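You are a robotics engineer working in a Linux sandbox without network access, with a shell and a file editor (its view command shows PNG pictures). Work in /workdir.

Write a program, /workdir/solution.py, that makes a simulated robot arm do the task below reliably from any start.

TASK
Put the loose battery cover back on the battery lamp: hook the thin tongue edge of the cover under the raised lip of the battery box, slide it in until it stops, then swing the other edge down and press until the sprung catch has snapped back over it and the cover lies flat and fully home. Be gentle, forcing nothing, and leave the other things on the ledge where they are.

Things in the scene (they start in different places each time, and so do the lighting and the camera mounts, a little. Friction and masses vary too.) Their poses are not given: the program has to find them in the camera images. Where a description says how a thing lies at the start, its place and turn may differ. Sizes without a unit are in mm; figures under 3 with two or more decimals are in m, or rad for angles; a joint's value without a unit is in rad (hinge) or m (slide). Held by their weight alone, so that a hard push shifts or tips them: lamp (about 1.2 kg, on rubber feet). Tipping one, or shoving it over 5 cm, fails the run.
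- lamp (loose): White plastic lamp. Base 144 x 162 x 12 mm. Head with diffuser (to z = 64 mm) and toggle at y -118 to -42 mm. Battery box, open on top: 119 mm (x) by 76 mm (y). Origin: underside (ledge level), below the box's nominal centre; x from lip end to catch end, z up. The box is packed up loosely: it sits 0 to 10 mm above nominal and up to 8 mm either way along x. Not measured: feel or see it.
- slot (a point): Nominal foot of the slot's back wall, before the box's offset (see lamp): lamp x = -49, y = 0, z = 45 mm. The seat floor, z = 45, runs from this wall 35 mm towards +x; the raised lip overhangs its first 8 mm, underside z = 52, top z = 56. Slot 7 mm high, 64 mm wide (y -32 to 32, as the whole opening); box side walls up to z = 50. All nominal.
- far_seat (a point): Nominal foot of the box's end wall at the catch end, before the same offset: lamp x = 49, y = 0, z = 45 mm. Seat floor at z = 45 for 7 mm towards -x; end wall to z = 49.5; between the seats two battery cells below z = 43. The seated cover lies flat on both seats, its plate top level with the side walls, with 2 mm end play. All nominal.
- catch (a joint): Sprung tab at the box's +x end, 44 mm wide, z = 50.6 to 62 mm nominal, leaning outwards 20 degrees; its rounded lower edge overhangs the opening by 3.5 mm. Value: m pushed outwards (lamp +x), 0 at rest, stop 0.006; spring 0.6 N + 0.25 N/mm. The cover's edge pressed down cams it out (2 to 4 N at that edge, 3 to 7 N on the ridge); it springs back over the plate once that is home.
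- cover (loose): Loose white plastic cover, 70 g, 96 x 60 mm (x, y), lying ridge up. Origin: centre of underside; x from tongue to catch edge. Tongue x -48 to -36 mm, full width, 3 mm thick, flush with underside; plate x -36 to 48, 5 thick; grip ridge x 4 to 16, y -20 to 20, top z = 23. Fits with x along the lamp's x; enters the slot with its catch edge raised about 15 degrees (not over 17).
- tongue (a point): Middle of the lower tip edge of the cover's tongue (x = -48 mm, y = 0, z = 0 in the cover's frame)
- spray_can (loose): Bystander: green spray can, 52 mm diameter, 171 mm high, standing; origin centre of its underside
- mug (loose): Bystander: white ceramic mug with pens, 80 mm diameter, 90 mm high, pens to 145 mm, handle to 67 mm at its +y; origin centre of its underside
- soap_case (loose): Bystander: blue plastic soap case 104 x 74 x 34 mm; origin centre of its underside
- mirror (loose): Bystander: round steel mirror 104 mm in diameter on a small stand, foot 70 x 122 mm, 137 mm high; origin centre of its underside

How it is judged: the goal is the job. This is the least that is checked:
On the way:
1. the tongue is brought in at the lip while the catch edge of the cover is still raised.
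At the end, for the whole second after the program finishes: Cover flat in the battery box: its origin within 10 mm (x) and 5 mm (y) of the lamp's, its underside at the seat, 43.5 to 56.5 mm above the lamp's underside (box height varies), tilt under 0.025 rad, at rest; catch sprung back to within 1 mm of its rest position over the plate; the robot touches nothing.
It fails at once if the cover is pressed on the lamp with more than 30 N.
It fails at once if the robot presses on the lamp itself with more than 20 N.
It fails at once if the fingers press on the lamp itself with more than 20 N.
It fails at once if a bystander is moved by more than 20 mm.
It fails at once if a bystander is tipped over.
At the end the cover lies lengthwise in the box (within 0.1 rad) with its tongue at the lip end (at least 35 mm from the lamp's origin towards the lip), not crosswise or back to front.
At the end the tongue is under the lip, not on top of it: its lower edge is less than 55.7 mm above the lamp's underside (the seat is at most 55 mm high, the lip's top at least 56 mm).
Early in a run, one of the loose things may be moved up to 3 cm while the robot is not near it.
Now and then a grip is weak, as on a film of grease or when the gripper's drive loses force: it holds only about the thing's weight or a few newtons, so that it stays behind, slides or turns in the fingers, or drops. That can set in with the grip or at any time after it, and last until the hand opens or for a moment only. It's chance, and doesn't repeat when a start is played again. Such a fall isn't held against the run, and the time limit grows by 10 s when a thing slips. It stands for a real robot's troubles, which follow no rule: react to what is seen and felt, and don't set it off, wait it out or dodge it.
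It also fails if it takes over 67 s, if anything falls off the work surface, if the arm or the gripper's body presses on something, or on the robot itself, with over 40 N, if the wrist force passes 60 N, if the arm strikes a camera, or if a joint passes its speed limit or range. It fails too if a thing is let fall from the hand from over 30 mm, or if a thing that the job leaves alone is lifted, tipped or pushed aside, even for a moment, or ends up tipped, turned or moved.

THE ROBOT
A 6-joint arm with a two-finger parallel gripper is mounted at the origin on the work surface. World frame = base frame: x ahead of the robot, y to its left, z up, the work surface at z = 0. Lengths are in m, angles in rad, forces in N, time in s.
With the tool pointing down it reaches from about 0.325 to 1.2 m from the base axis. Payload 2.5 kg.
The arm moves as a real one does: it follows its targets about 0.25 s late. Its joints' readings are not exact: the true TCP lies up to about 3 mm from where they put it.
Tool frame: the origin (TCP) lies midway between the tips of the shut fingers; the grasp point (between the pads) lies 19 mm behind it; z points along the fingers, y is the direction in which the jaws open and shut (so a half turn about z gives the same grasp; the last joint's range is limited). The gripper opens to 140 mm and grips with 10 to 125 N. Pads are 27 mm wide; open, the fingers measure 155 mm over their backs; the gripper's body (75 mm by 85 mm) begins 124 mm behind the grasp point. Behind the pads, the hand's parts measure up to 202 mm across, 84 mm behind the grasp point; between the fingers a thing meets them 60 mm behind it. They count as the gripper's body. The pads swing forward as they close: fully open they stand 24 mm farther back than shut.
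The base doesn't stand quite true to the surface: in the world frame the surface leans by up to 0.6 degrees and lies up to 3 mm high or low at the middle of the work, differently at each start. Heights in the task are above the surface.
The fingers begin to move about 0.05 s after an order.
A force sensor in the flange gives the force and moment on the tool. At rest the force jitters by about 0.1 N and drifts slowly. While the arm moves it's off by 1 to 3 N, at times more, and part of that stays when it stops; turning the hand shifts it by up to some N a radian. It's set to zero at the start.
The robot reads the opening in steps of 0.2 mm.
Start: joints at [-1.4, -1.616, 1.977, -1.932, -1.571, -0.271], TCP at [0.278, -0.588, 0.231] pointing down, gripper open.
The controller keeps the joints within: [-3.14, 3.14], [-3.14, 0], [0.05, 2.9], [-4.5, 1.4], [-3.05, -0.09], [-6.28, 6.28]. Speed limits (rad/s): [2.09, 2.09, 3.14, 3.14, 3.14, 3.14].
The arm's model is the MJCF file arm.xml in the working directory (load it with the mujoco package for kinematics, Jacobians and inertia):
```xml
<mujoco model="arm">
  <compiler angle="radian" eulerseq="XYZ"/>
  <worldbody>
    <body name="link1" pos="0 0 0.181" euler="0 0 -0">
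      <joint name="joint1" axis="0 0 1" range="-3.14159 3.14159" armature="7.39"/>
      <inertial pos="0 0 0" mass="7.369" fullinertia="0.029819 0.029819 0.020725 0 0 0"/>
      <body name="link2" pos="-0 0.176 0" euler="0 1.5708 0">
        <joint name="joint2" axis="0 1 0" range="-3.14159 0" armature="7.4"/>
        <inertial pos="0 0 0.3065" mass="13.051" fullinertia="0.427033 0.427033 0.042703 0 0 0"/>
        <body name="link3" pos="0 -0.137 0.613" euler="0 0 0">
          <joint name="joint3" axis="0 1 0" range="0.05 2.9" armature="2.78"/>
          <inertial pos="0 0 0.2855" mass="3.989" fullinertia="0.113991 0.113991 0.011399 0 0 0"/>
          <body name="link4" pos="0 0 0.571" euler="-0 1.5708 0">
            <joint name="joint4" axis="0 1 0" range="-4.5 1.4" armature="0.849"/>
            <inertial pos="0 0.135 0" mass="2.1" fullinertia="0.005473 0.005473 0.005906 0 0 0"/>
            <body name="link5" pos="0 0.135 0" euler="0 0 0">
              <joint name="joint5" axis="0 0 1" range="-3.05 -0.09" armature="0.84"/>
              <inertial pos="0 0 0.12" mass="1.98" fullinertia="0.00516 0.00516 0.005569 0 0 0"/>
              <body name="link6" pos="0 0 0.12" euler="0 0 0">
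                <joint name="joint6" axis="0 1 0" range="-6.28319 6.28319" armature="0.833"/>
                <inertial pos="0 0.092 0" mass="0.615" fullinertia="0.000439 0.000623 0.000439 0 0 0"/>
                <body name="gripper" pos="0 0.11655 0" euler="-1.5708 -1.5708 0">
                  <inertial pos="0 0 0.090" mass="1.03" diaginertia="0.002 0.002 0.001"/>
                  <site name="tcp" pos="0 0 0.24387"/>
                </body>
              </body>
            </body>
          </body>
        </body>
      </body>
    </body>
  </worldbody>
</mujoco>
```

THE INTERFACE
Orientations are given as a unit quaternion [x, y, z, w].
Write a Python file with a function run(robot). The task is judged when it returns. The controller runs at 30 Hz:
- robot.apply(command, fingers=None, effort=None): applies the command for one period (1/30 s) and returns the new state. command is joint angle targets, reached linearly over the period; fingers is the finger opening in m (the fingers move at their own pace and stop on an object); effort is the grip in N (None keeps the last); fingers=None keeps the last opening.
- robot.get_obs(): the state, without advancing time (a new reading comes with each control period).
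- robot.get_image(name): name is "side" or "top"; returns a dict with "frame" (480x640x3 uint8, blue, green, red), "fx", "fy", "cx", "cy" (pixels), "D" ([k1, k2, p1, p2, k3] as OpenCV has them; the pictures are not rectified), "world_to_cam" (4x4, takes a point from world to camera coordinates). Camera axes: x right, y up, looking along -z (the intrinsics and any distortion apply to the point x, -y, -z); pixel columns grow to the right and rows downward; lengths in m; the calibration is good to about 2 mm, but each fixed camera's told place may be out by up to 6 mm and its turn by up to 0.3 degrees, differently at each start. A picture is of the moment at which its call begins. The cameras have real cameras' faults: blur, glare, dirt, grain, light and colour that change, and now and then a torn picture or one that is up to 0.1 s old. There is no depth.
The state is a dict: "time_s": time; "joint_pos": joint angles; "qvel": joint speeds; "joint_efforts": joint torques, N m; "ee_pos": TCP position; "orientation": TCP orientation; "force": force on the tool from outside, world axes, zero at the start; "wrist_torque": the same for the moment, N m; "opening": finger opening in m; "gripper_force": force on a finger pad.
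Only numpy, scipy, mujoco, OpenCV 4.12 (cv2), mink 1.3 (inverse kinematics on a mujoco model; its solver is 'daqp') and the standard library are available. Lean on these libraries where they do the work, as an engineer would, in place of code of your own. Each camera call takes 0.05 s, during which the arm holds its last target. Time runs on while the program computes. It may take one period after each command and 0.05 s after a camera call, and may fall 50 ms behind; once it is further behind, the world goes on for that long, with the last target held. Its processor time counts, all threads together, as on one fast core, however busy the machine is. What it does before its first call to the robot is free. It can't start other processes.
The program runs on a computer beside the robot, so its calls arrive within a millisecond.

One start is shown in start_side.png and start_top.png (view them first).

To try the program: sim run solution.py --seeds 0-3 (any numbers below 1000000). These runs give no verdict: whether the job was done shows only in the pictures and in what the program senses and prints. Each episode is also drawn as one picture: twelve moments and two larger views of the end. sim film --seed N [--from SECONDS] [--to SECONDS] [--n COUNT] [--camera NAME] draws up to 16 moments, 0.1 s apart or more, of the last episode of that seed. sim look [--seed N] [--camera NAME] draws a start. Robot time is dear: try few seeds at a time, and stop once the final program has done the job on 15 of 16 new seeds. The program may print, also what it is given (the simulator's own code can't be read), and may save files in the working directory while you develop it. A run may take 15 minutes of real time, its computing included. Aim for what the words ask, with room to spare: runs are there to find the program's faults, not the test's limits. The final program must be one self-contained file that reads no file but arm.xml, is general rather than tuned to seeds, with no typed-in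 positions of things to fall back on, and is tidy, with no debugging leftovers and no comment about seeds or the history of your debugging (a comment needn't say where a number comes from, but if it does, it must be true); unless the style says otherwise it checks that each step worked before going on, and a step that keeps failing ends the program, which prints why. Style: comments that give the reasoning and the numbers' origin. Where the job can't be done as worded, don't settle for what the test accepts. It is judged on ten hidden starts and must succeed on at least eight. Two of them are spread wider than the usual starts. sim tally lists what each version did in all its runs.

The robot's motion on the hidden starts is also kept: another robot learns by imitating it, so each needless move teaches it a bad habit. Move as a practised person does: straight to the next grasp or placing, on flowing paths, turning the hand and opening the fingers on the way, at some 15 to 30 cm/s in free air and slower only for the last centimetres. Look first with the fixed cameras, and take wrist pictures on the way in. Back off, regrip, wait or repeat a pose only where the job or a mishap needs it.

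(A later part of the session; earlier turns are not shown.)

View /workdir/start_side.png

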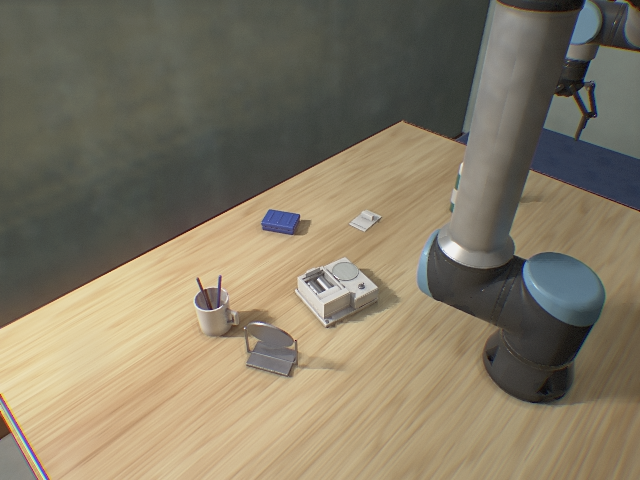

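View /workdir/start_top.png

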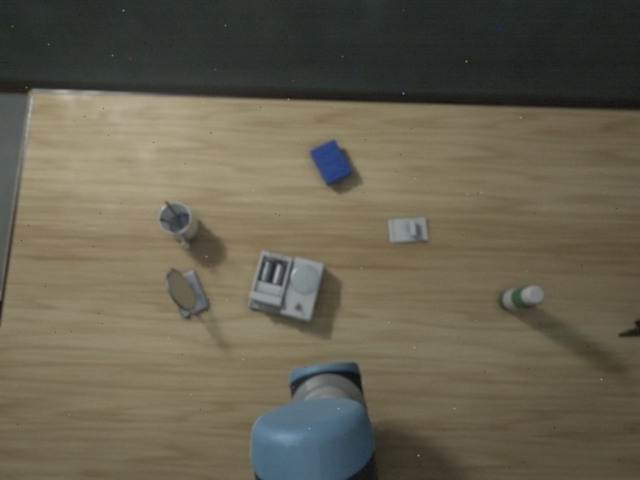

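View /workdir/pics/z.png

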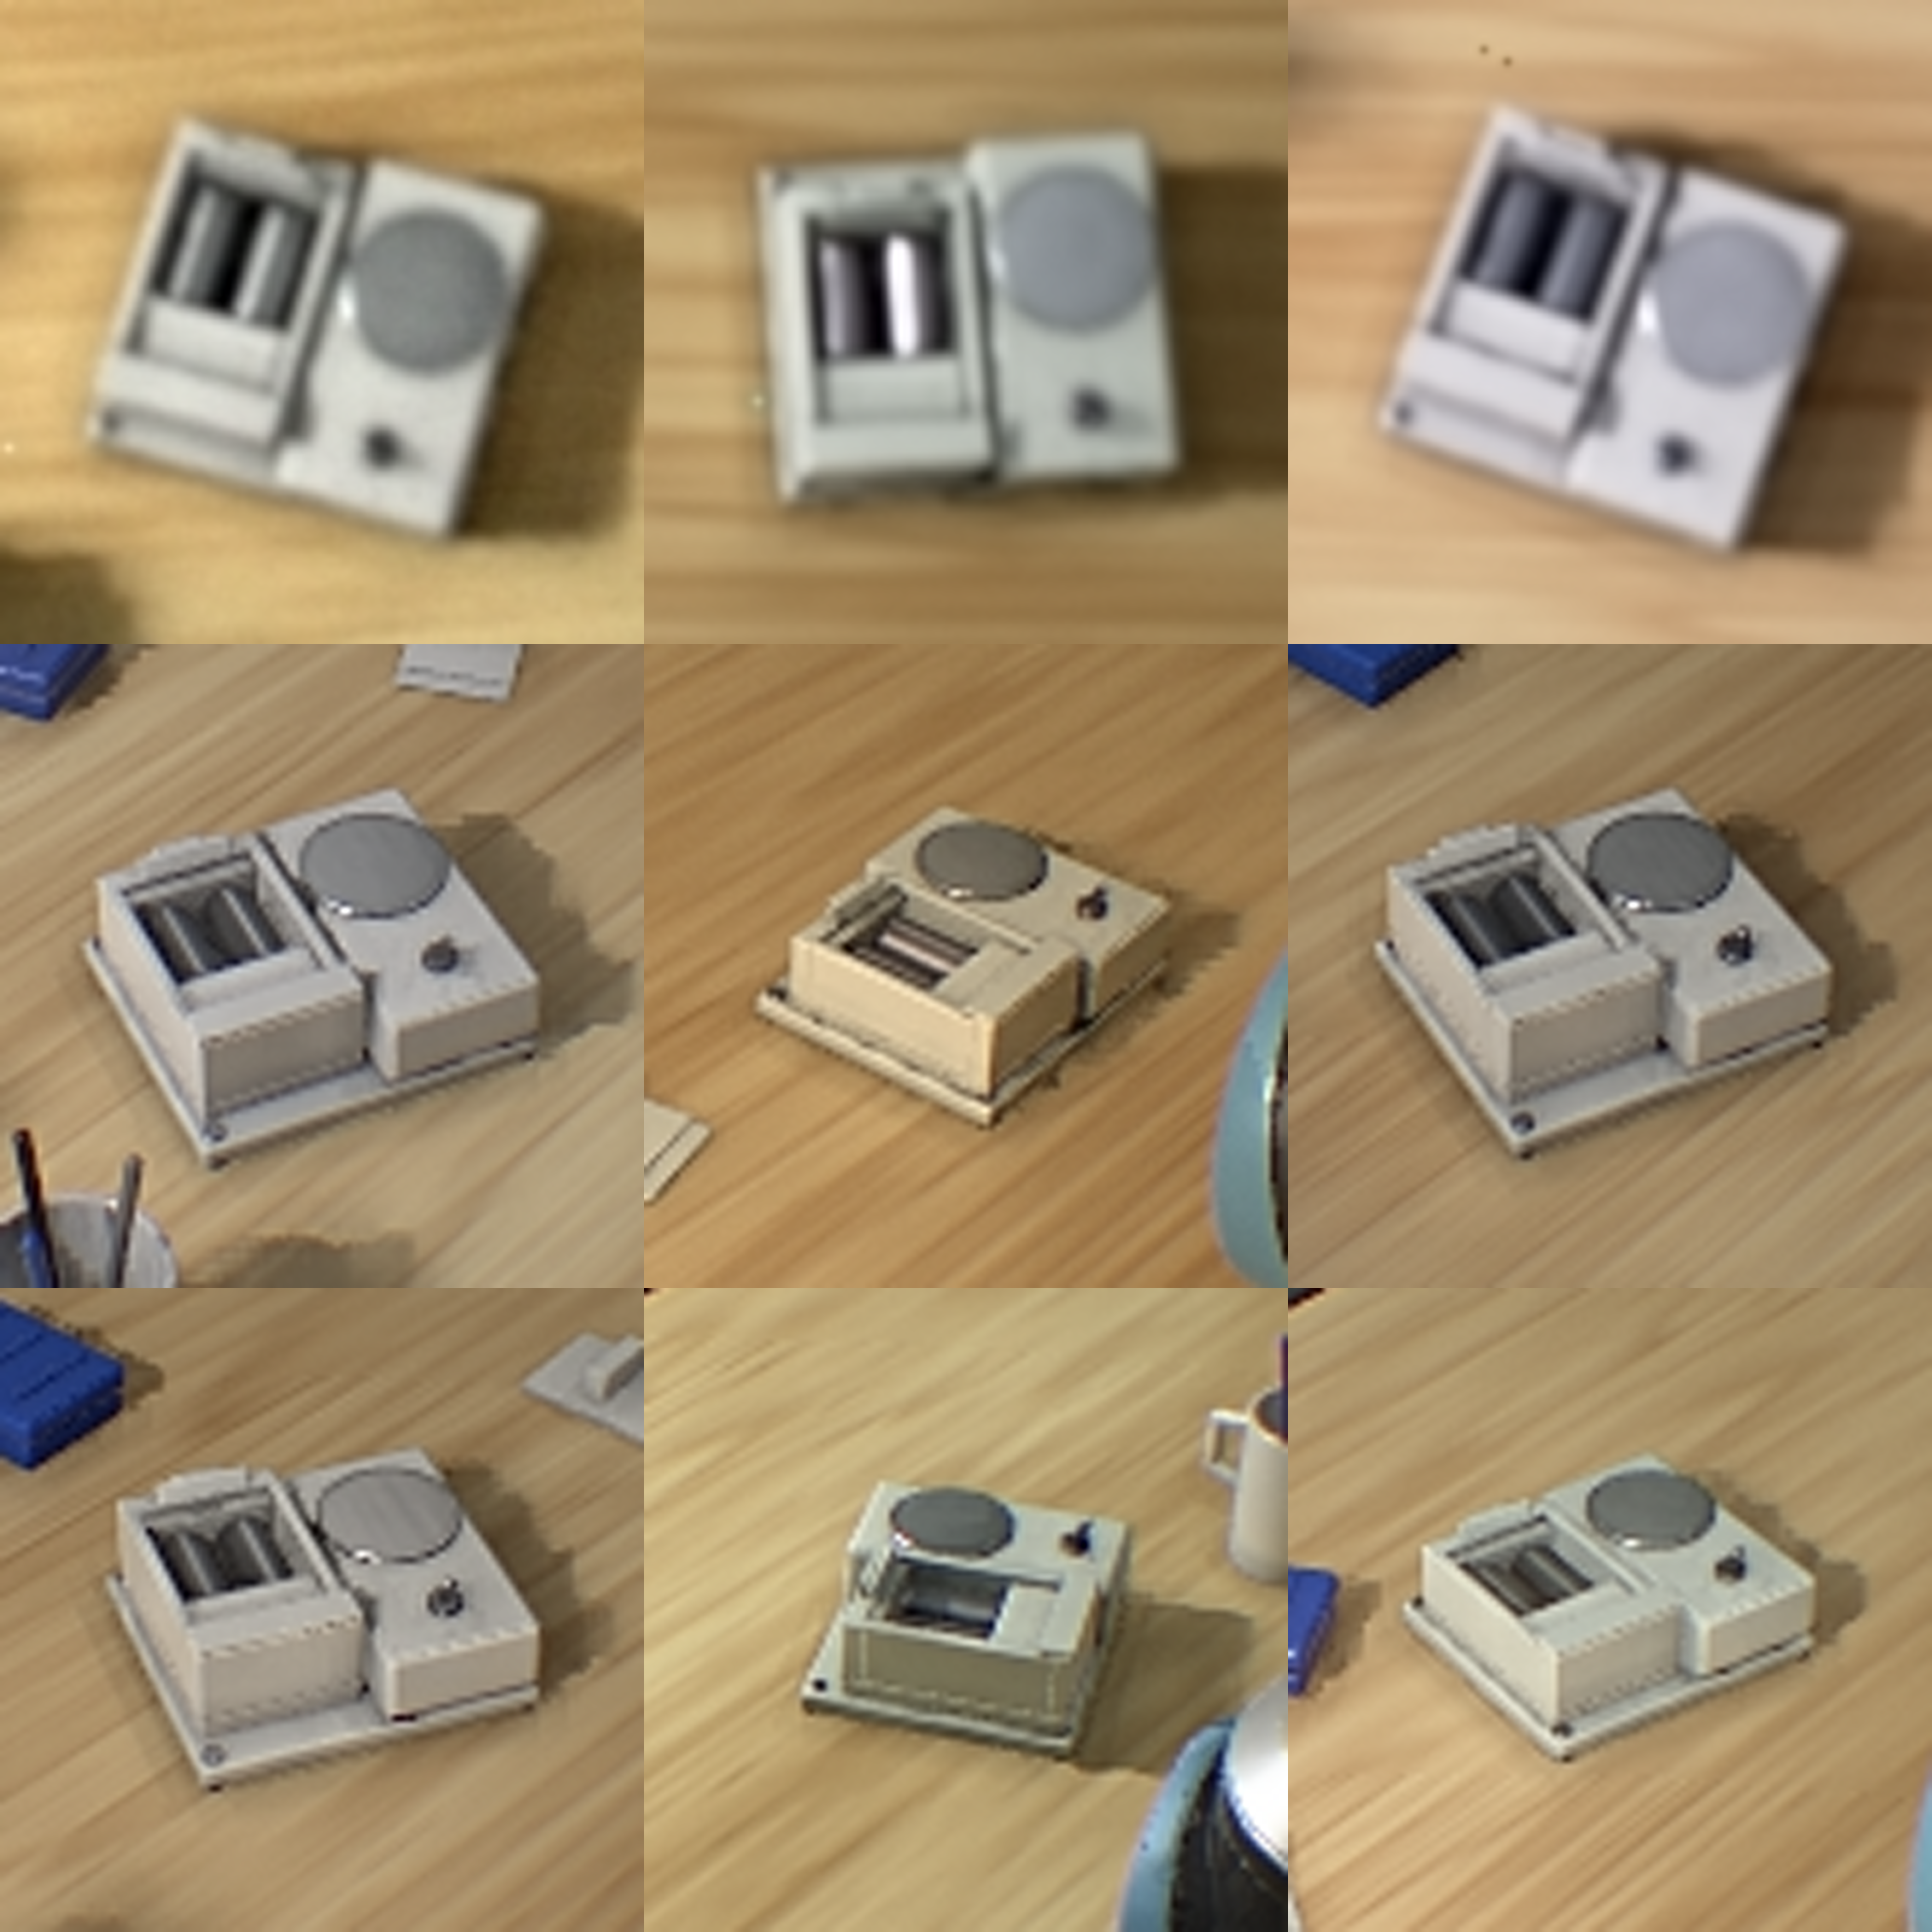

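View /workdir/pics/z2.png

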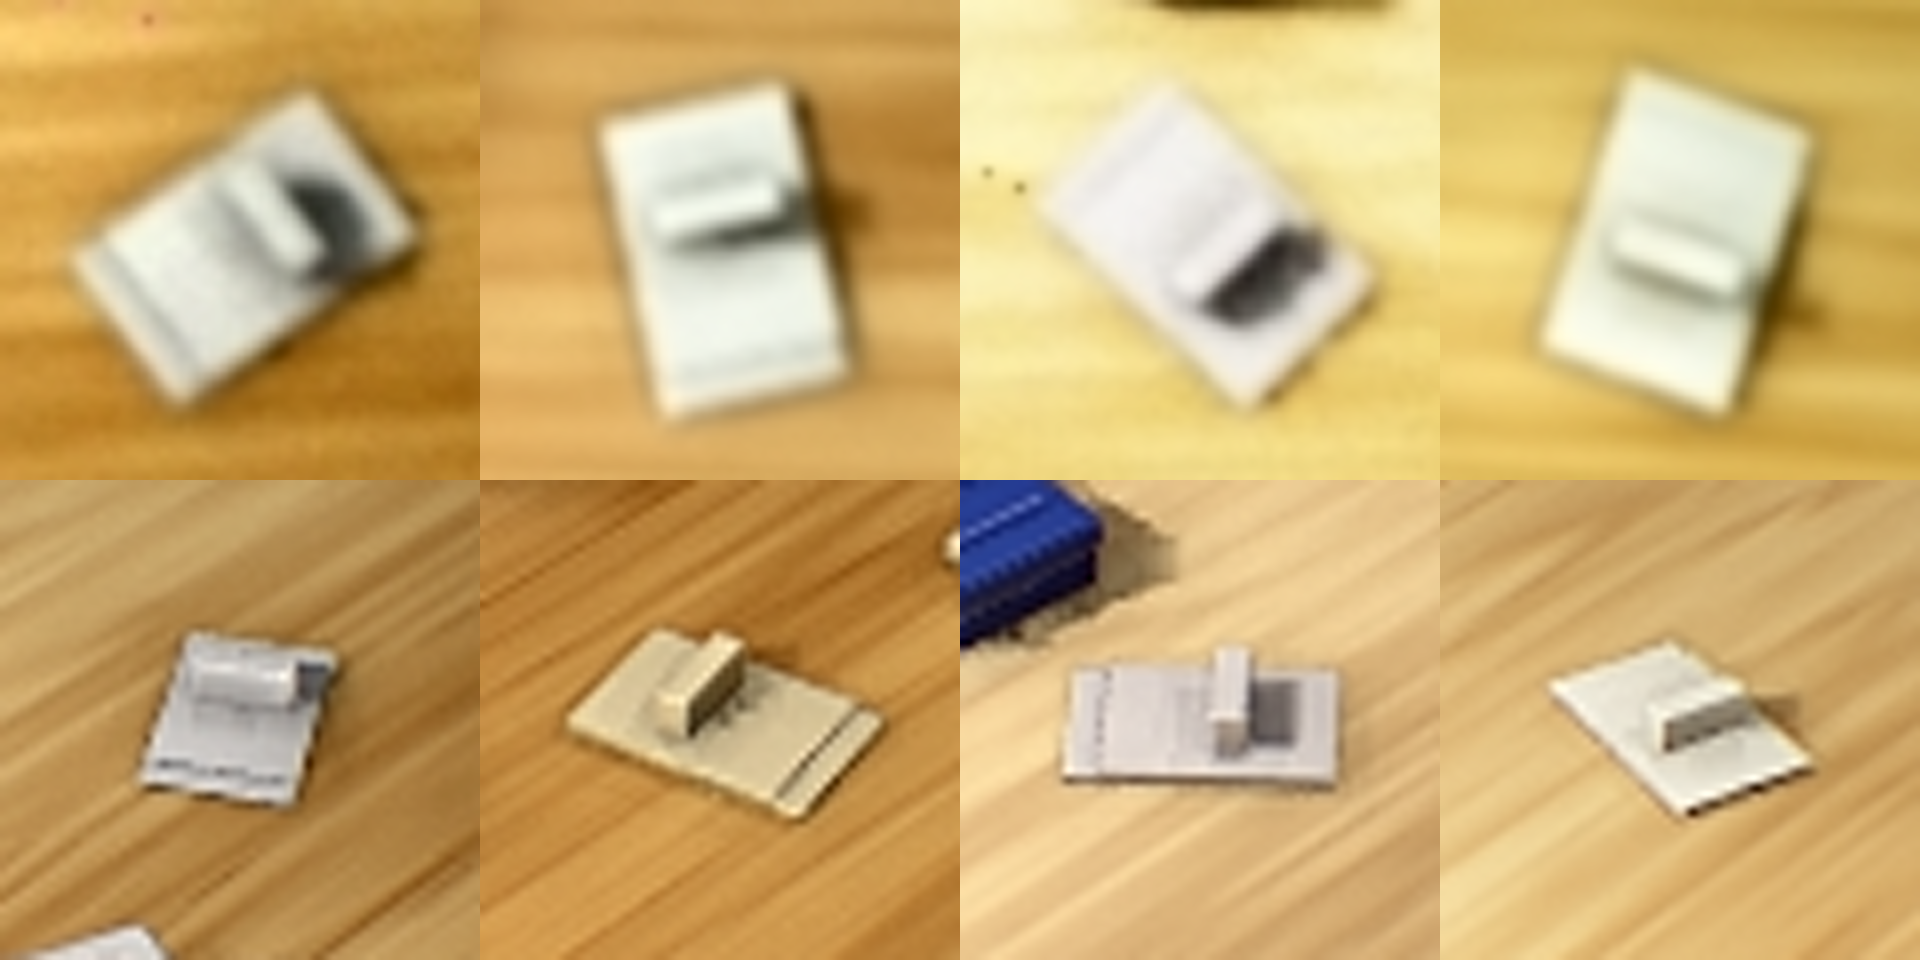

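```bash
cd /workdir; cat > dev/v0.py <<'E'
import pickle,glob,cv2,numpy as np,time
class View:
    def __init__(s,ims):
        im=ims[0]
        s.frame=np.median([i['frame'] for i in ims],0).astype(np.float32)
        T=np.diag([1,-1,-1.])@np.array(im['world_to_cam'])[:3]
        s.R,s.t=T[:,:3],T[:,3]; s.eye=-s.R.T@s.t
        s.f=np.array([im['fx'],im['fy']]); s.c=np.array([im['cx'],im['cy']]); s.D=im['D']
    def project(s,P):
        c=P@s.R.T+s.t; n=c[...,:2]/c[...,2:]; r=(n*n).sum(-1,keepdims=True)
        return n*(1+r*(s.D[0]+r*(s.D[1]+r*s.D[4])))*s.f+s.c
    def ortho(s,z,x0=.25,x1=1.0,y0=-.55,y1=.55,res=.004):
        X,Y=np.meshgrid(np.arange(x0,x1,res),np.arange(y0,y1,res))
        uv=s.project(np.dstack([X,Y,0*X+z])).astype(np.float32)
        return cv2.remap(s.frame,uv,None,cv2.INTER_LINEAR,borderMode=cv2.BORDER_REPLICATE)
if __name__=='__main__':
    rows=[]
    for f in sorted(glob.glob('data/g*.pkl')):
        ims=pickle.load(open(f,'rb'))[1]; r=[]
        for n in('top','side'):
            v=View(ims[n]); o=v.ortho(.004)
            sm=cv2.resize(o,None,fx=.25,fy=.25,interpolation=cv2.INTER_AREA).astype(np.uint8)
            w=cv2.resize(cv2.medianBlur(sm,21).astype(np.float32),o.shape[1::-1])+2
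            x=o/w
            ch=(x[...,0]-x[...,2]); ch/= max(.05,(w[...,2]/w[...,0]).mean()-1)
            r+=[np.clip(x.mean(2)*128,0,255),np.clip(ch*150+60,0,255)]
        print(v.eye, np.median(w.reshape(-1,3),0))
        rows.append(np.hstack(r))
    cv2.imwrite('pics/o.png',np.hstack([np.vstack(rows[:6]),np.vstack(rows[6:12])]))
E
python dev/v0.py
```

View /workdir/pics/o.png

```text
[-0.09709148  0.77596213  0.85275706] [132.  171.  188.5]
[-0.10355575  0.75650334  0.83998246] [105.75 132.   150.  ]
[-0.10938892  0.77338551  0.87265156] [109.83045 137.      154.78886]
[-0.13239553  0.78263191  0.82671989] [ 87.       118.598175 144.17659 ]
[-0.08341101  0.7498806   0.86786819] [ 79.97137 114.89841 141.18932]
[-0.12094806  0.76483311  0.85853136] [156.8584  199.28    223.86182]
[-0.09748115  0.76024875  0.85497733] [ 86.       104.681595 120.25455 ]
[-0.12614724  0.7499586   0.85751045] [120.76363 155.47636 176.9925 ]
[-0.08606284  0.76354611  0.87333748] [131.24387 160.125   179.96   ]
[-0.08482877  0.78075651  0.85705008] [125.      158.59114 180.14455]
[-0.10033759  0.76194318  0.86818088] [147.09387 185.09818 209.93819]
[-0.08066904  0.77669057  0.88101602] [106.25    130.14091 148.00795]
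[ WARN:0@1.574] global loadsave.cpp:1063 imwrite_ Unsupported depth image for selected encoder is fallbacked to CV_8U.
```

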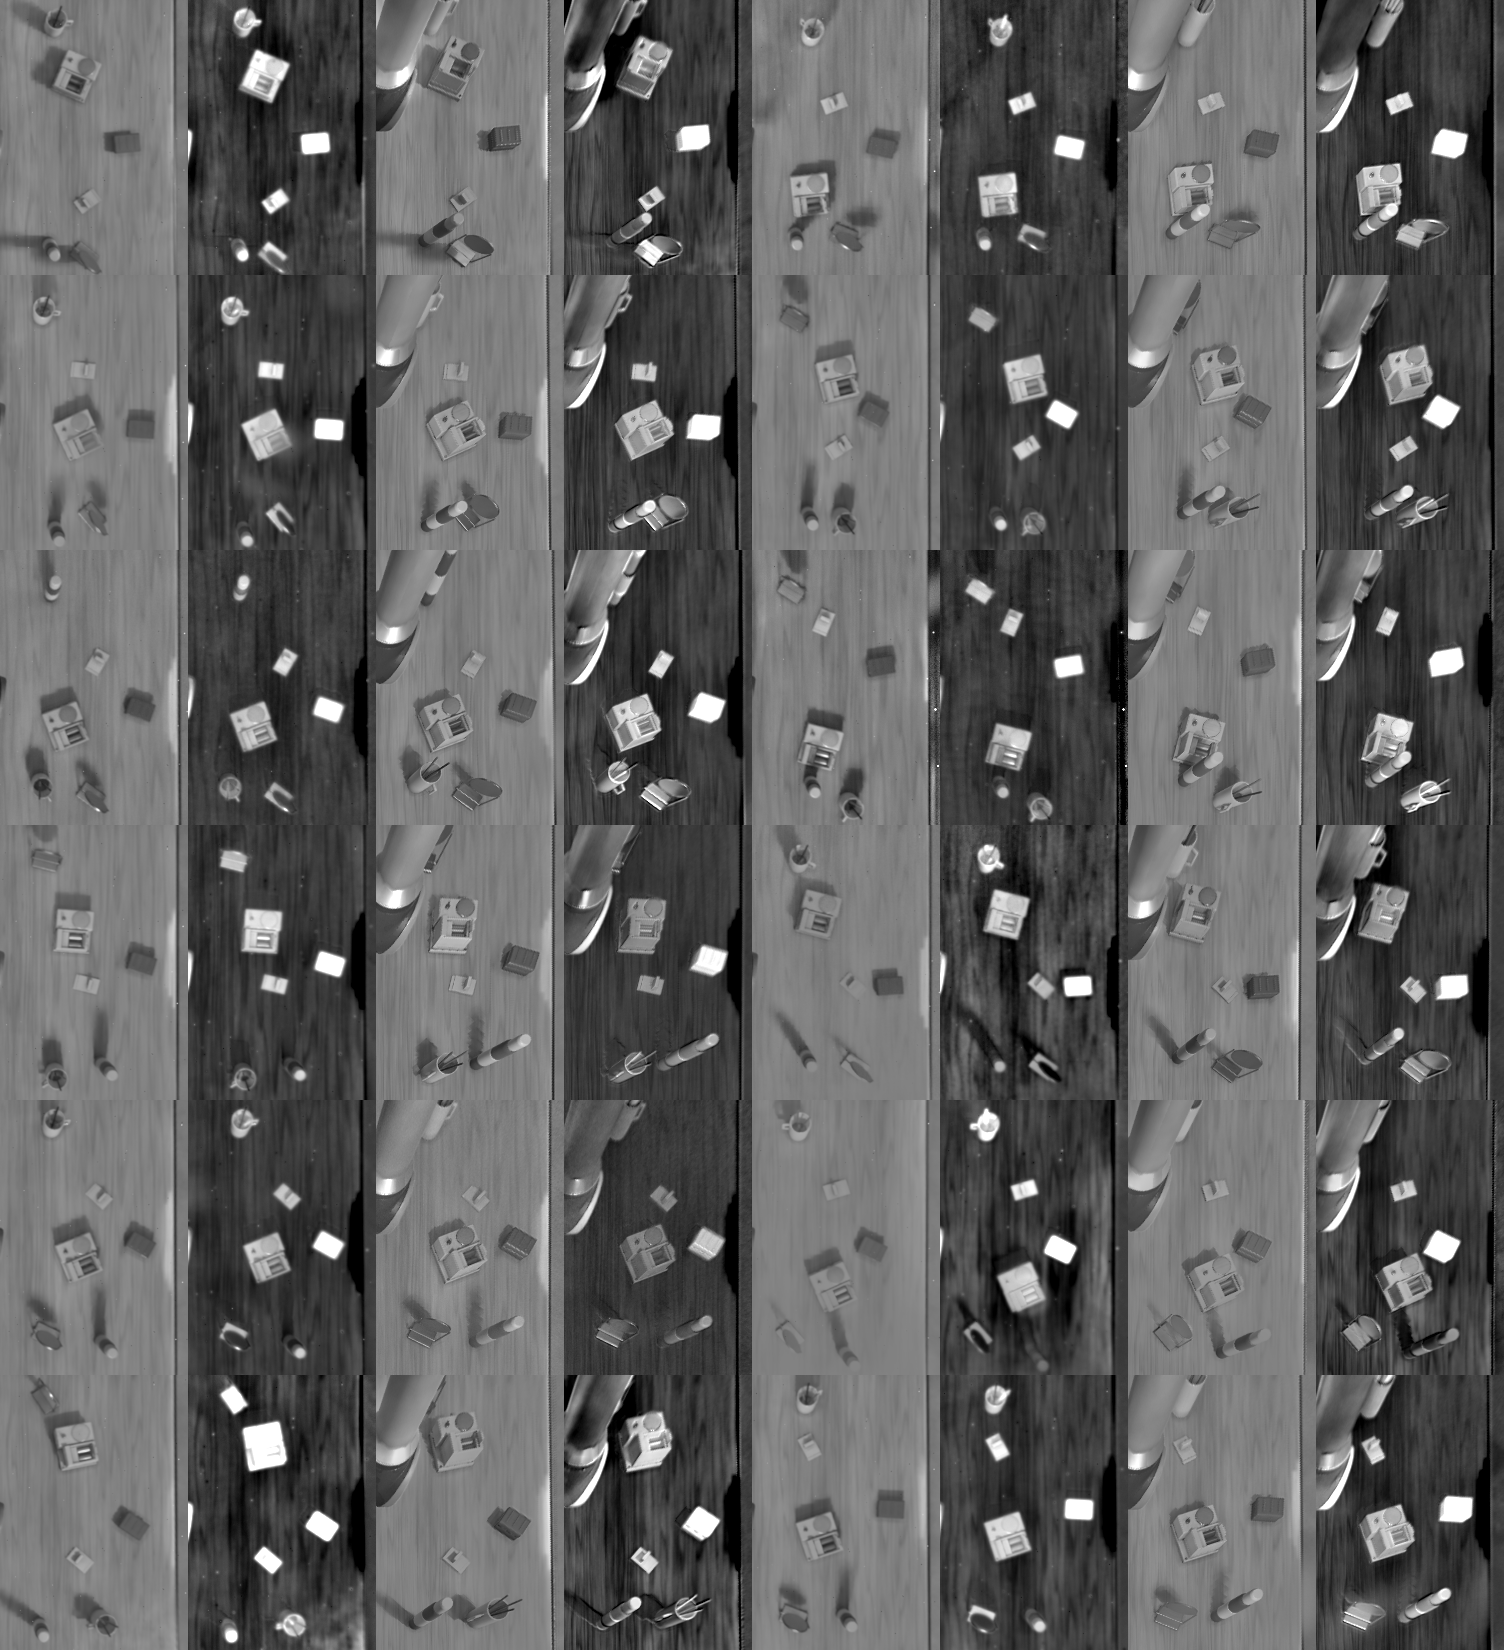

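```bash
cd /workdir; cat > dev/v1.py <<'E'
import pickle,glob,cv2,numpy as np,time
from scipy.spatial.transform import Rotation
cv2.setNumThreads(1)
MM=1e-3
def pose(x=0,y=0,z=0,yaw=0,pitch=0,roll=0):
    T=np.eye(4); T[:3,:3]=Rotation.from_euler('ZYX',[yaw,-pitch,roll]).as_matrix(); T[:3,3]=x,y,z; return T
def place(T,P): return np.asarray(P)@T[:3,:3].T+T[:3,3]
class View:
    def __init__(s,ims,blur):
        im=ims[0]; s.blur=blur
        fr=np.mean([i['frame'] for i in ims],0,dtype=np.float32)
        T=np.diag([1,-1,-1.])@np.array(im['world_to_cam'])[:3]
        s.R,s.t=T[:,:3],T[:,3]; s.eye=-s.R.T@s.t
        s.f=np.array([im['fx'],im['fy']]); s.c=np.array([im['cx'],im['cy']]); s.D=im['D']
        small=cv2.resize(fr,None,fx=1/8,fy=1/8,interpolation=cv2.INTER_AREA).astype(np.uint8)
        wood=cv2.resize(cv2.medianBlur(small,19).astype(np.float32),(640,480))+2
        s.rel=fr/wood
        s.img=cv2.transform(s.rel,np.float32([[1/3,1/3,1/3],[2,0,-2]]))
    def project(s,P):
        c=P@s.R.T+s.t; n=c[...,:2]/c[...,2:]; r=(n*n).sum(-1,keepdims=True)
        return n*(1+r*(s.D[0]+r*(s.D[1]+r*s.D[4])))*s.f+s.c
    def ortho(s,img,z):
        uv=s.project(np.dstack([GX,GY,0*GX+z])).astype(np.float32)
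        return cv2.remap(img,uv,None,cv2.INTER_LINEAR,borderMode=cv2.BORDER_REPLICATE)
RES=.005
GX,GY=np.meshgrid(np.arange(.25,1.0,RES),np.arange(-.55,.55,RES))
def block(name,x0,x1,y0,y1,z0,z1,top=None):
    return (name,top or name,np.array([[x0,y0],[x1,y0],[x1,y1],[x0,y1]],float),z0,z1)
def disc(name,x,y,r,z0,z1):
    a=np.arange(16)*np.pi/8
    return (name,name+'top',np.c_[x+r*np.cos(a),y+r*np.sin(a)],z0,z1)
G0=dict(bx0=-72,bx1=72,by0=-120,by1=42,bz0=3,hx0=-68,hx1=68,hy0=-118,hy1=-42,hz=42,dx=22,dy=-80,dr=33,dz=46,tx=-42,ty=-80,x0=-61,x1=58)
def lamp_parts(dx,dz,g):
    b=lambda n,x0,x1,y0,y1,z0,z1,top=None:block(n,x0+dx,x1+dx,y0,y1,z0+dz,z1+dz,top)
    x0,x1=g['x0'],g['x1']
    return [block('base',g['bx0'],g['bx1'],g['by0'],g['by1'],g['bz0'],12),
      block('head',g['hx0'],g['hx1'],g['hy0'],g['hy1'],12,g['hz']),
      disc('diff',g['dx'],g['dy'],g['dr'],g['hz'],g['dz']), disc('tog',g['tx'],g['ty'],6,g['hz'],g['hz']+5),
      b('box',x0,x1,-38,38,12-dz,45,'seat'),
      b('c0',-14,42,-32,-23,45,45),b('c1',-14,42,-23,-6,45,45),b('c2',-14,42,-6,6,45,45),b('c3',-14,42,6,23,45,45),b('c4',-14,42,23,32,45,45),
      b('box',-41,x1,32,38,45,50),b('wall',-41,x1,-38,-32,45,50),b('end',49,x1,-32,32,45,49.5),
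      b('box',x0,-41,-38,38,45,56,'lip'),b('catch',47,52,-22,22,50.6,62)]
def cover_parts():
    return [block('plate',-48,-38,-30,30,0,3),block('plate',-38,-36,-30,30,0,3,'step'),block('plate',-36,48,-30,30,0,5),block('ridge',4,16,-20,20,5,23,'plate')]
def faces(parts,eye):
    """visible faces, far to near"""
    lo=np.array([[*p[2].min(0),p[3]] for p in parts]); hi=np.array([[*p[2].max(0),p[4]] for p in parts])
    below=hi[:,None]<=lo[None]+1e-6
    first=(below&(eye>hi)[:,None])|(below.transpose(1,0,2)&(eye<lo)[:,None])
    first=first.any(2); first&=~first.T
    left=list(range(len(parts))); order=[]
    while left:
        k=left[int(np.argmin(first[np.ix_(left,left)].sum(0)))]; left.remove(k); order.append(k)
    out=[]
    for k in order:
        name,top,P,z0,z1=parts[k]; Q=np.roll(P,-1,0); n=len(P)
        if z1>z0:
            e=Q-P; vis=(eye[0]-P[:,0])*e[:,1]-(eye[1]-P[:,1])*e[:,0]>0
            for i in np.flatnonzero(vis): out.append(((name,i if n==4 else 0),np.array([[*P[i],z0],[*Q[i],z0],[*Q[i],z1],[*P[i],z1]])))
        out.append((top,np.c_[P,np.full(n,z1)]))
    return out
S=4
class Patch:
    def __init__(s,view,T,parts):
        s.v=view
        uv=view.project(place(T,np.vstack([f for _,f in s.faces(T,parts)])*MM))
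        s.o=np.floor(uv.min(0)-7).astype(int); s.w,s.h=np.ceil(uv.max(0)+7).astype(int)-s.o
        s.data=cv2.getRectSubPix(view.img[...,0].copy(),(s.w,s.h),tuple(s.o+(np.array([s.w,s.h])-1)/2))
        s.data=np.c_[s.data.ravel(),cv2.getRectSubPix(view.img[...,1].copy(),(s.w,s.h),tuple(s.o+(np.array([s.w,s.h])-1)/2)).ravel()]
        y,x=np.mgrid[:s.h*S,:s.w*S]; s.pix=(y//S*s.w+x//S).ravel()
        s.NB=12
        s.back=((np.arctan2(y-s.h*S/2,x-s.w*S/2)/np.pi+1)/2*s.NB%s.NB).astype(np.uint8)
        s.ids={}
    def faces(s,T,parts): return faces(parts,(s.v.eye-T[:3,3])@T[:3,:3]/MM)
    def draw(s,T,parts):
        L=s.back.copy(); F=s.faces(T,parts)
        uv=s.v.project(place(T,np.vstack([f for _,f in F])*MM))
        uv=np.round(((uv-s.o+.5)*S-.5)*16).astype(np.int32); i=0
        for n,f in F:
            cv2.fillConvexPoly(L,uv[i:i+len(f)],s.ids.setdefault(n,len(s.ids)+s.NB),8,4); i+=len(f)
        return L
    def shade(s,L):
        n=len(s.ids)+s.NB
        A=np.bincount(s.pix*n+L.ravel(),minlength=s.w*s.h*n).astype(np.float32).reshape(s.h,s.w,n)/S**2
        near=cv2.dilate((A[...,s.NB:].sum(2)>.5).astype(np.uint8),cv2.getStructuringElement(cv2.MORPH_ELLIPSE,(9,9))).ravel().astype(np.float32)
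        A=cv2.GaussianBlur(A,(0,0),s.v.blur).reshape(-1,n); w=near
        m=s.data[near>0].mean(0)
        for _ in range(2):
            B=A.T*w; c=np.linalg.solve(B@A+.3*np.eye(n),B@(s.data-m))+m
            r=s.data-A@c; e=(r*r).sum(1); sc=2.5*np.median(e[near>0]); w=(near/(1+e/sc)).astype(np.float32)
        s.A,s.col,s.res,s.wt,s.sc,s.near=A,c,r,w,sc,near
    def paint(s,L):
        lut=np.zeros((256,2),np.float32); lut[:]=s.col.mean(0); lut[:len(s.col)]=s.col
        im=cv2.LUT(cv2.merge([L,L]),lut[None])
        return cv2.GaussianBlur(cv2.resize(im,(s.w,s.h),interpolation=cv2.INTER_AREA),(0,0),s.v.blur).reshape(-1,2)
    def normal(s,model,p,step):
        L=s.draw(*model(p)); s.shade(L)
        J=np.stack([(s.paint(s.draw(*model(p+d)))-s.paint(s.draw(*model(p-d))))/(2*d.sum()) for d in np.diag(step)],-1)
        B=s.A.T*s.wt; Jf=J.reshape(len(J),-1)
        J=(Jf-s.A@np.linalg.solve(B@s.A+.3*np.eye(len(B)),B@Jf)).reshape(-1,len(p))
        W=J.T*np.repeat(s.wt,2)/s.sc
        return W@J,W@s.res.ravel()
def fit(view,model,p,step,sig,n=6):
    p0=p=np.array(p,float); P=np.diag(1/np.array(sig)**2)
    pt=Patch(view,*model(p))
    for i in range(n):
        H,g=pt.normal(model,p,np.array(step)); H/=10;g/=10
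        p=p+np.linalg.solve(H+P,g+P@(p0-p))
    pt.shade(pt.draw(*model(p)))
    return p,H,pt
def match(imgs,painter,half,angles):
    best=np.full(GX.shape,-1,np.float32); arg=np.zeros(GX.shape)
    y,x=np.mgrid[-half:half+1,-half:half+1]*RES/MM
    for a in angles:
        u,v=x*np.cos(a)+y*np.sin(a),y*np.cos(a)-x*np.sin(a)
        sc=0
        for im,(t,m) in zip(imgs,painter(u,v)):
            m=m.astype(np.float32); k=m/m.sum(); t=(t-(t*k).sum())*m; t=(t/np.sqrt((t*t*k).sum())*k).astype(np.float32)
            mu=cv2.filter2D(im,-1,k); var=cv2.filter2D(im*im,-1,k)-mu*mu
            sc=sc+cv2.filter2D(im,-1,t)/np.sqrt(var+.03**2)/len(imgs)
        arg[sc>best]=a; best=np.maximum(best,sc)
    return best,arg
def rect(u,v,x0,x1,y0,y1): return np.clip((np.minimum(u-x0,x1-u))/7+.5,0,1)*np.clip(np.minimum(v-y0,y1-v)/7+.5,0,1)
def lamp_t(u,v):
    body=rect(u,v,-70,70,-119,41)
    t=1-.8*rect(u,v,-14,42,-32,32)-.4*(np.hypot(u-22,v+80)<33)-.5*(np.hypot(u+42,v+80)<8)
    return (t,rect(u,v,-64,64,-114,36)>.5),(body,rect(u,v,-90,90,-139,61)>.5)
def cover_t(u,v):
    return [(rect(u,v,-48,48,-30,30),rect(u,v,-66,66,-48,48)>.5)]*2
def show(pt,k=4):
    f=lambda a:np.clip(a.reshape(pt.h,pt.w,2)*[128,90]+[0,40],0,255).astype(np.uint8)
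    d,m=f(pt.data),f(pt.data-pt.res)
    im=np.zeros((300*3,300),np.uint8)
    for i,a in enumerate([d[...,0],m[...,0],d[...,1]]): im[i*300:i*300+300]=cv2.resize(a,(300,300),interpolation=cv2.INTER_CUBIC)
    return im
def load(): return [{n:View(i,b) for (n,i),b in zip(pickle.load(open(f,'rb'))[1].items(),(1.2,.6))} for f in sorted(glob.glob('data/g*.pkl'))]
if __name__=='__main__':
    np.set_printoptions(precision=1,suppress=True,linewidth=200)
    out=[]
    for V in load():
        t=time.time()
        o=V['top'].ortho(V['top'].img,.045)
        b,a=match([o[...,0].copy(),o[...,1].copy()],lamp_t,33,np.radians(np.arange(-180,180,10)))
        i=np.unravel_index(b.argmax(),b.shape); L=[GX[i]/MM,GY[i]/MM,np.degrees(a[i])]; sl=b.max()
        t1=time.time()
        os_=[v.ortho(v.img,.004) for v in V.values()]
        b,a=match([o[...,1].copy() for o in os_],cover_t,17,np.radians(np.arange(0,180,12)))
        c=[]
        for k in range(3):
            i=np.unravel_index(b.argmax(),b.shape); c.append([GX[i]/MM,GY[i]/MM,np.degrees(a[i]),b.max()*100,100*V['top'].ortho(cv2.blur(V['top'].rel[...,2],(15,15)),0)[i]]); b[np.hypot(GX-GX[i],GY-GY[i])<.07]=-1
        print(np.array(L),round(sl,2),np.array(c).ravel(),round(t1-t,2),round(time.time()-t1,2))
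        out.append((L,c))
    pickle.dump(out,open('dev/det.pkl','wb'))
E
export OMP_NUM_THREADS=1 OPENBLAS_NUM_THREADS=1; python dev/v1.py
```

```text
[ 535. -210.   20.] 0.86 [600.  245.  144.   80.4  96.9 590.  460.   36.   70.1  67.3 760.   20.    0.   66.6  42.9] 0.66 0.23
[580. 120. -30.] 0.72 [ 575.  -165.     0.    84.8   99.5  810.    65.     0.    75.8   34.2  555.   140.   156.    53.7   98.8] 0.62 0.23
[520. 190. -20.] 0.79 [ 640.  -100.   120.    92.1  100.7  810.    90.    24.    72.9   28.3  995.   115.    84.    64.1   96.4] 0.62 0.23
[535. -85.   0.] 0.72 [ 595.    85.    12.    93.5   98.7  820.     5.    24.    72.5   32.8  430.  -415.     0.    61.    68.8] 0.71 0.24
[575. 115. -20.] 0.77 [ 645.  -160.    48.    88.8   91.7  810.    35.    36.    72.9   35.7  475.  -445.   132.    58.7   64.6] 0.62 0.23
[735.   5. 120.] 0.56 [ 570.   190.    36.    91.1   99.7  785.    55.    36.    72.1   37.7  435.  -450.    48.    67.1   66.5] 0.67 0.24
[475. 260.   0.] 0.8 [ 580.  -140.   156.    95.2  100.6  765.    40.    12.    73.7   34.8  500.  -415.   120.    66.8   70.4] 0.66 0.23
[595. -95. -10.] 0.8 [ 595.   140.   144.    92.1   99.1  735.    10.    36.    73.2   34.7  420.  -375.    36.    68.6   62.7] 0.65 0.2
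[500. 265.  20.] 0.62 [ 535.  -265.   108.    93.2  113.8  760.   -85.   168.    72.    23.   405.  -390.    36.    70.7   77.8] 0.61 0.24
[ 505. -150.   10.] 0.78 [ 800.    90.     0.    81.    38.1  645.   100.    48.    71.9   94.2  450.  -390.   144.    56.5   87.9] 0.52 0.19
[590. 225. -30.] 0.73 [ 595.  -190.   168.    84.9  100.   735.    50.    24.    69.5   48.   575.   140.   156.    50.9   87.6] 0.57 0.23
[530. 130. -20.] 0.79 [ 480.  -255.    60.    87.7  103.9  810.   -15.     0.    72.6   34.7  485.  -450.   120.    60.7   56.3] 0.63 0.23
```

```bash
cd /workdir; cat > dev/geo.py <<'E'
import sys; sys.path.insert(0,'dev')
from v1 import *
np.set_printoptions(precision=1,suppress=True,linewidth=200)
det=pickle.load(open('dev/det.pkl','rb')); Vs=load()
det[5]=([565,-205,0],det[5][1])
g=dict(G0); keys=[k for k in g if k not in('x1',)]
P={(i,n):np.r_[det[i][0],0,5] for i in range(12) for n in('top','side')}
def mk(g): return lambda p:(pose(p[0]*MM,p[1]*MM,0,np.radians(p[2])),lamp_parts(p[3],p[4],g))
for it in range(6):
    HH=np.eye(len(keys))*.02; gg=np.zeros(len(keys)); ims=[]
    for (i,n),p in P.items():
        if it==1 and n=='side': p=P[i,'top']
        p,H,pt=fit(Vs[i][n],mk(g),p,[1,1,.7,1,1],[5,5,5,4,3 if n=='side' else 1],5); P[i,n]=p; ims.append(show(pt))
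        m=lambda q:mk({**g,**dict(zip(keys,q[5:]))})(q[:5])
        H,b=pt.normal(m,np.r_[p,[g[k] for k in keys]],np.ones(5+len(keys))); H/=10;b/=10
        Hi=np.linalg.inv(H[:5,:5]+np.eye(5)*.1); HH+=H[5:,5:]-H[5:,:5]@Hi@H[:5,5:]; gg+=b[5:]-H[5:,:5]@Hi@b[:5]
    d=np.linalg.solve(HH,gg)*1.5
    for k,x in zip(keys,d): g[k]+=x
    g['x1']=g['x0']+119
    print({k:round(float(v),1) for k,v in g.items()})
for i in range(12): print(P[i,'top'],P[i,'side']-P[i,'top'])
cv2.imwrite('pics/f.png',np.vstack([np.hstack(ims[:6]),np.hstack(ims[6:12])]))
pickle.dump((g,P),open('dev/geo.pkl','wb'))
E
export OMP_NUM_THREADS=1 OPENBLAS_NUM_THREADS=1; time python dev/geo.py
```

View /workdir/pics/f.png

```text
{'bx0': -72.4, 'bx1': 71.2, 'by0': -117.6, 'by1': 42.1, 'bz0': 2.1, 'hx0': -69.5, 'hx1': 69.0, 'hy0': -116.7, 'hy1': -43.6, 'hz': 43.5, 'dx': 22.5, 'dy': -82.6, 'dr': 36.2, 'dz': 48.3, 'tx': -44.7, 'ty': -81.1, 'x0': -61.0, 'x1': 58.0}
{'bx0': -73.0, 'bx1': 70.2, 'by0': -116.8, 'by1': 42.2, 'bz0': 2.6, 'hx0': -71.1, 'hx1': 68.9, 'hy0': -115.9, 'hy1': -44.2, 'hz': 45.8, 'dx': 21.6, 'dy': -81.5, 'dr': 35.8, 'dz': 50.0, 'tx': -45.6, 'ty': -81.6, 'x0': -61.2, 'x1': 57.8}
{'bx0': -73.1, 'bx1': 70.1, 'by0': -116.8, 'by1': 42.1, 'bz0': 3.0, 'hx0': -71.3, 'hx1': 69.3, 'hy0': -115.8, 'hy1': -44.4, 'hz': 46.7, 'dx': 21.8, 'dy': -81.1, 'dr': 35.6, 'dz': 50.4, 'tx': -45.5, 'ty': -82.1, 'x0': -61.3, 'x1': 57.7}
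{'bx0': -73.1, 'bx1': 70.2, 'by0': -116.9, 'by1': 42.0, 'bz0': 2.9, 'hx0': -71.1, 'hx1': 69.5, 'hy0': -115.9, 'hy1': -44.6, 'hz': 46.8, 'dx': 22.1, 'dy': -81.2, 'dr': 35.6, 'dz': 50.3, 'tx': -45.4, 'ty': -82.3, 'x0': -61.3, 'x1': 57.7}
{'bx0': -73.0, 'bx1': 70.4, 'by0': -116.9, 'by1': 41.9, 'bz0': 2.6, 'hx0': -71.0, 'hx1': 69.7, 'hy0': -115.9, 'hy1': -44.7, 'hz': 46.7, 'dx': 22.4, 'dy': -81.3, 'dr': 35.5, 'dz': 50.1, 'tx': -45.2, 'ty': -82.5, 'x0': -61.3, 'x1': 57.7}
{'bx0': -72.9, 'bx1': 70.4, 'by0': -116.7, 'by1': 42.0, 'bz0': 2.6, 'hx0': -70.9, 'hx1': 69.9, 'hy0': -115.7, 'hy1': -44.5, 'hz': 46.9, 'dx': 22.5, 'dy': -81.2, 'dr': 35.6, 'dz': 50.4, 'tx': -45.0, 'ty': -82.5, 'x0': -61.3, 'x1': 57.7}
[ 533.9 -205.6   23.1   -6.9    5.5] [ 0.2 -8.2  0.2 -1.1 -0.3]
[573.6 119.5 -25.    6.8   6.8] [-8.7  1.8 -0.5 -1.  -0.9]
[521.2 187.7 -21.2   3.    6. ] [ 0.8  4.5  0.1  0.5 -1.2]
[535.1 -85.4   4.5   1.4   3.2] [ 1.6  0.6 -0.4 -6.  -1.9]
[574.6 112.7 -21.7   1.8   7.1] [ 1.4  3.9  0.4 -0.2  0.9]
[ 555.5 -210.9   -9.4   12.7    3.7] [ 2.3 -9.1 -2.1 -5.   2.2]
[484.9 261.2  -6.2  -7.6   2. ] [10.  -3.  -0.8  1.7 -5.5]
[595.3 -95.  -13.6   0.8   4.6] [ 5.8  3.8 -0.7 -1.8 -2.1]
[508.7 269.8  15.2  -0.7   5.1] [-3.5 -6.5  0.1  2.7 -6.4]
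[ 500.9 -152.5   14.7    4.     1.3] [-10.7  14.2   0.3  -0.6   1. ]
[584.7 228.2 -23.8   2.7   2.4] [10.2  1.  -0.2  3.1 -0.6]
[526.8 128.6 -18.2   7.9   5.7] [-2.7  7.2  0.3  0.6  0.8]

real	0m48.924s
user	0m48.345s
sys	0m0.461s
```

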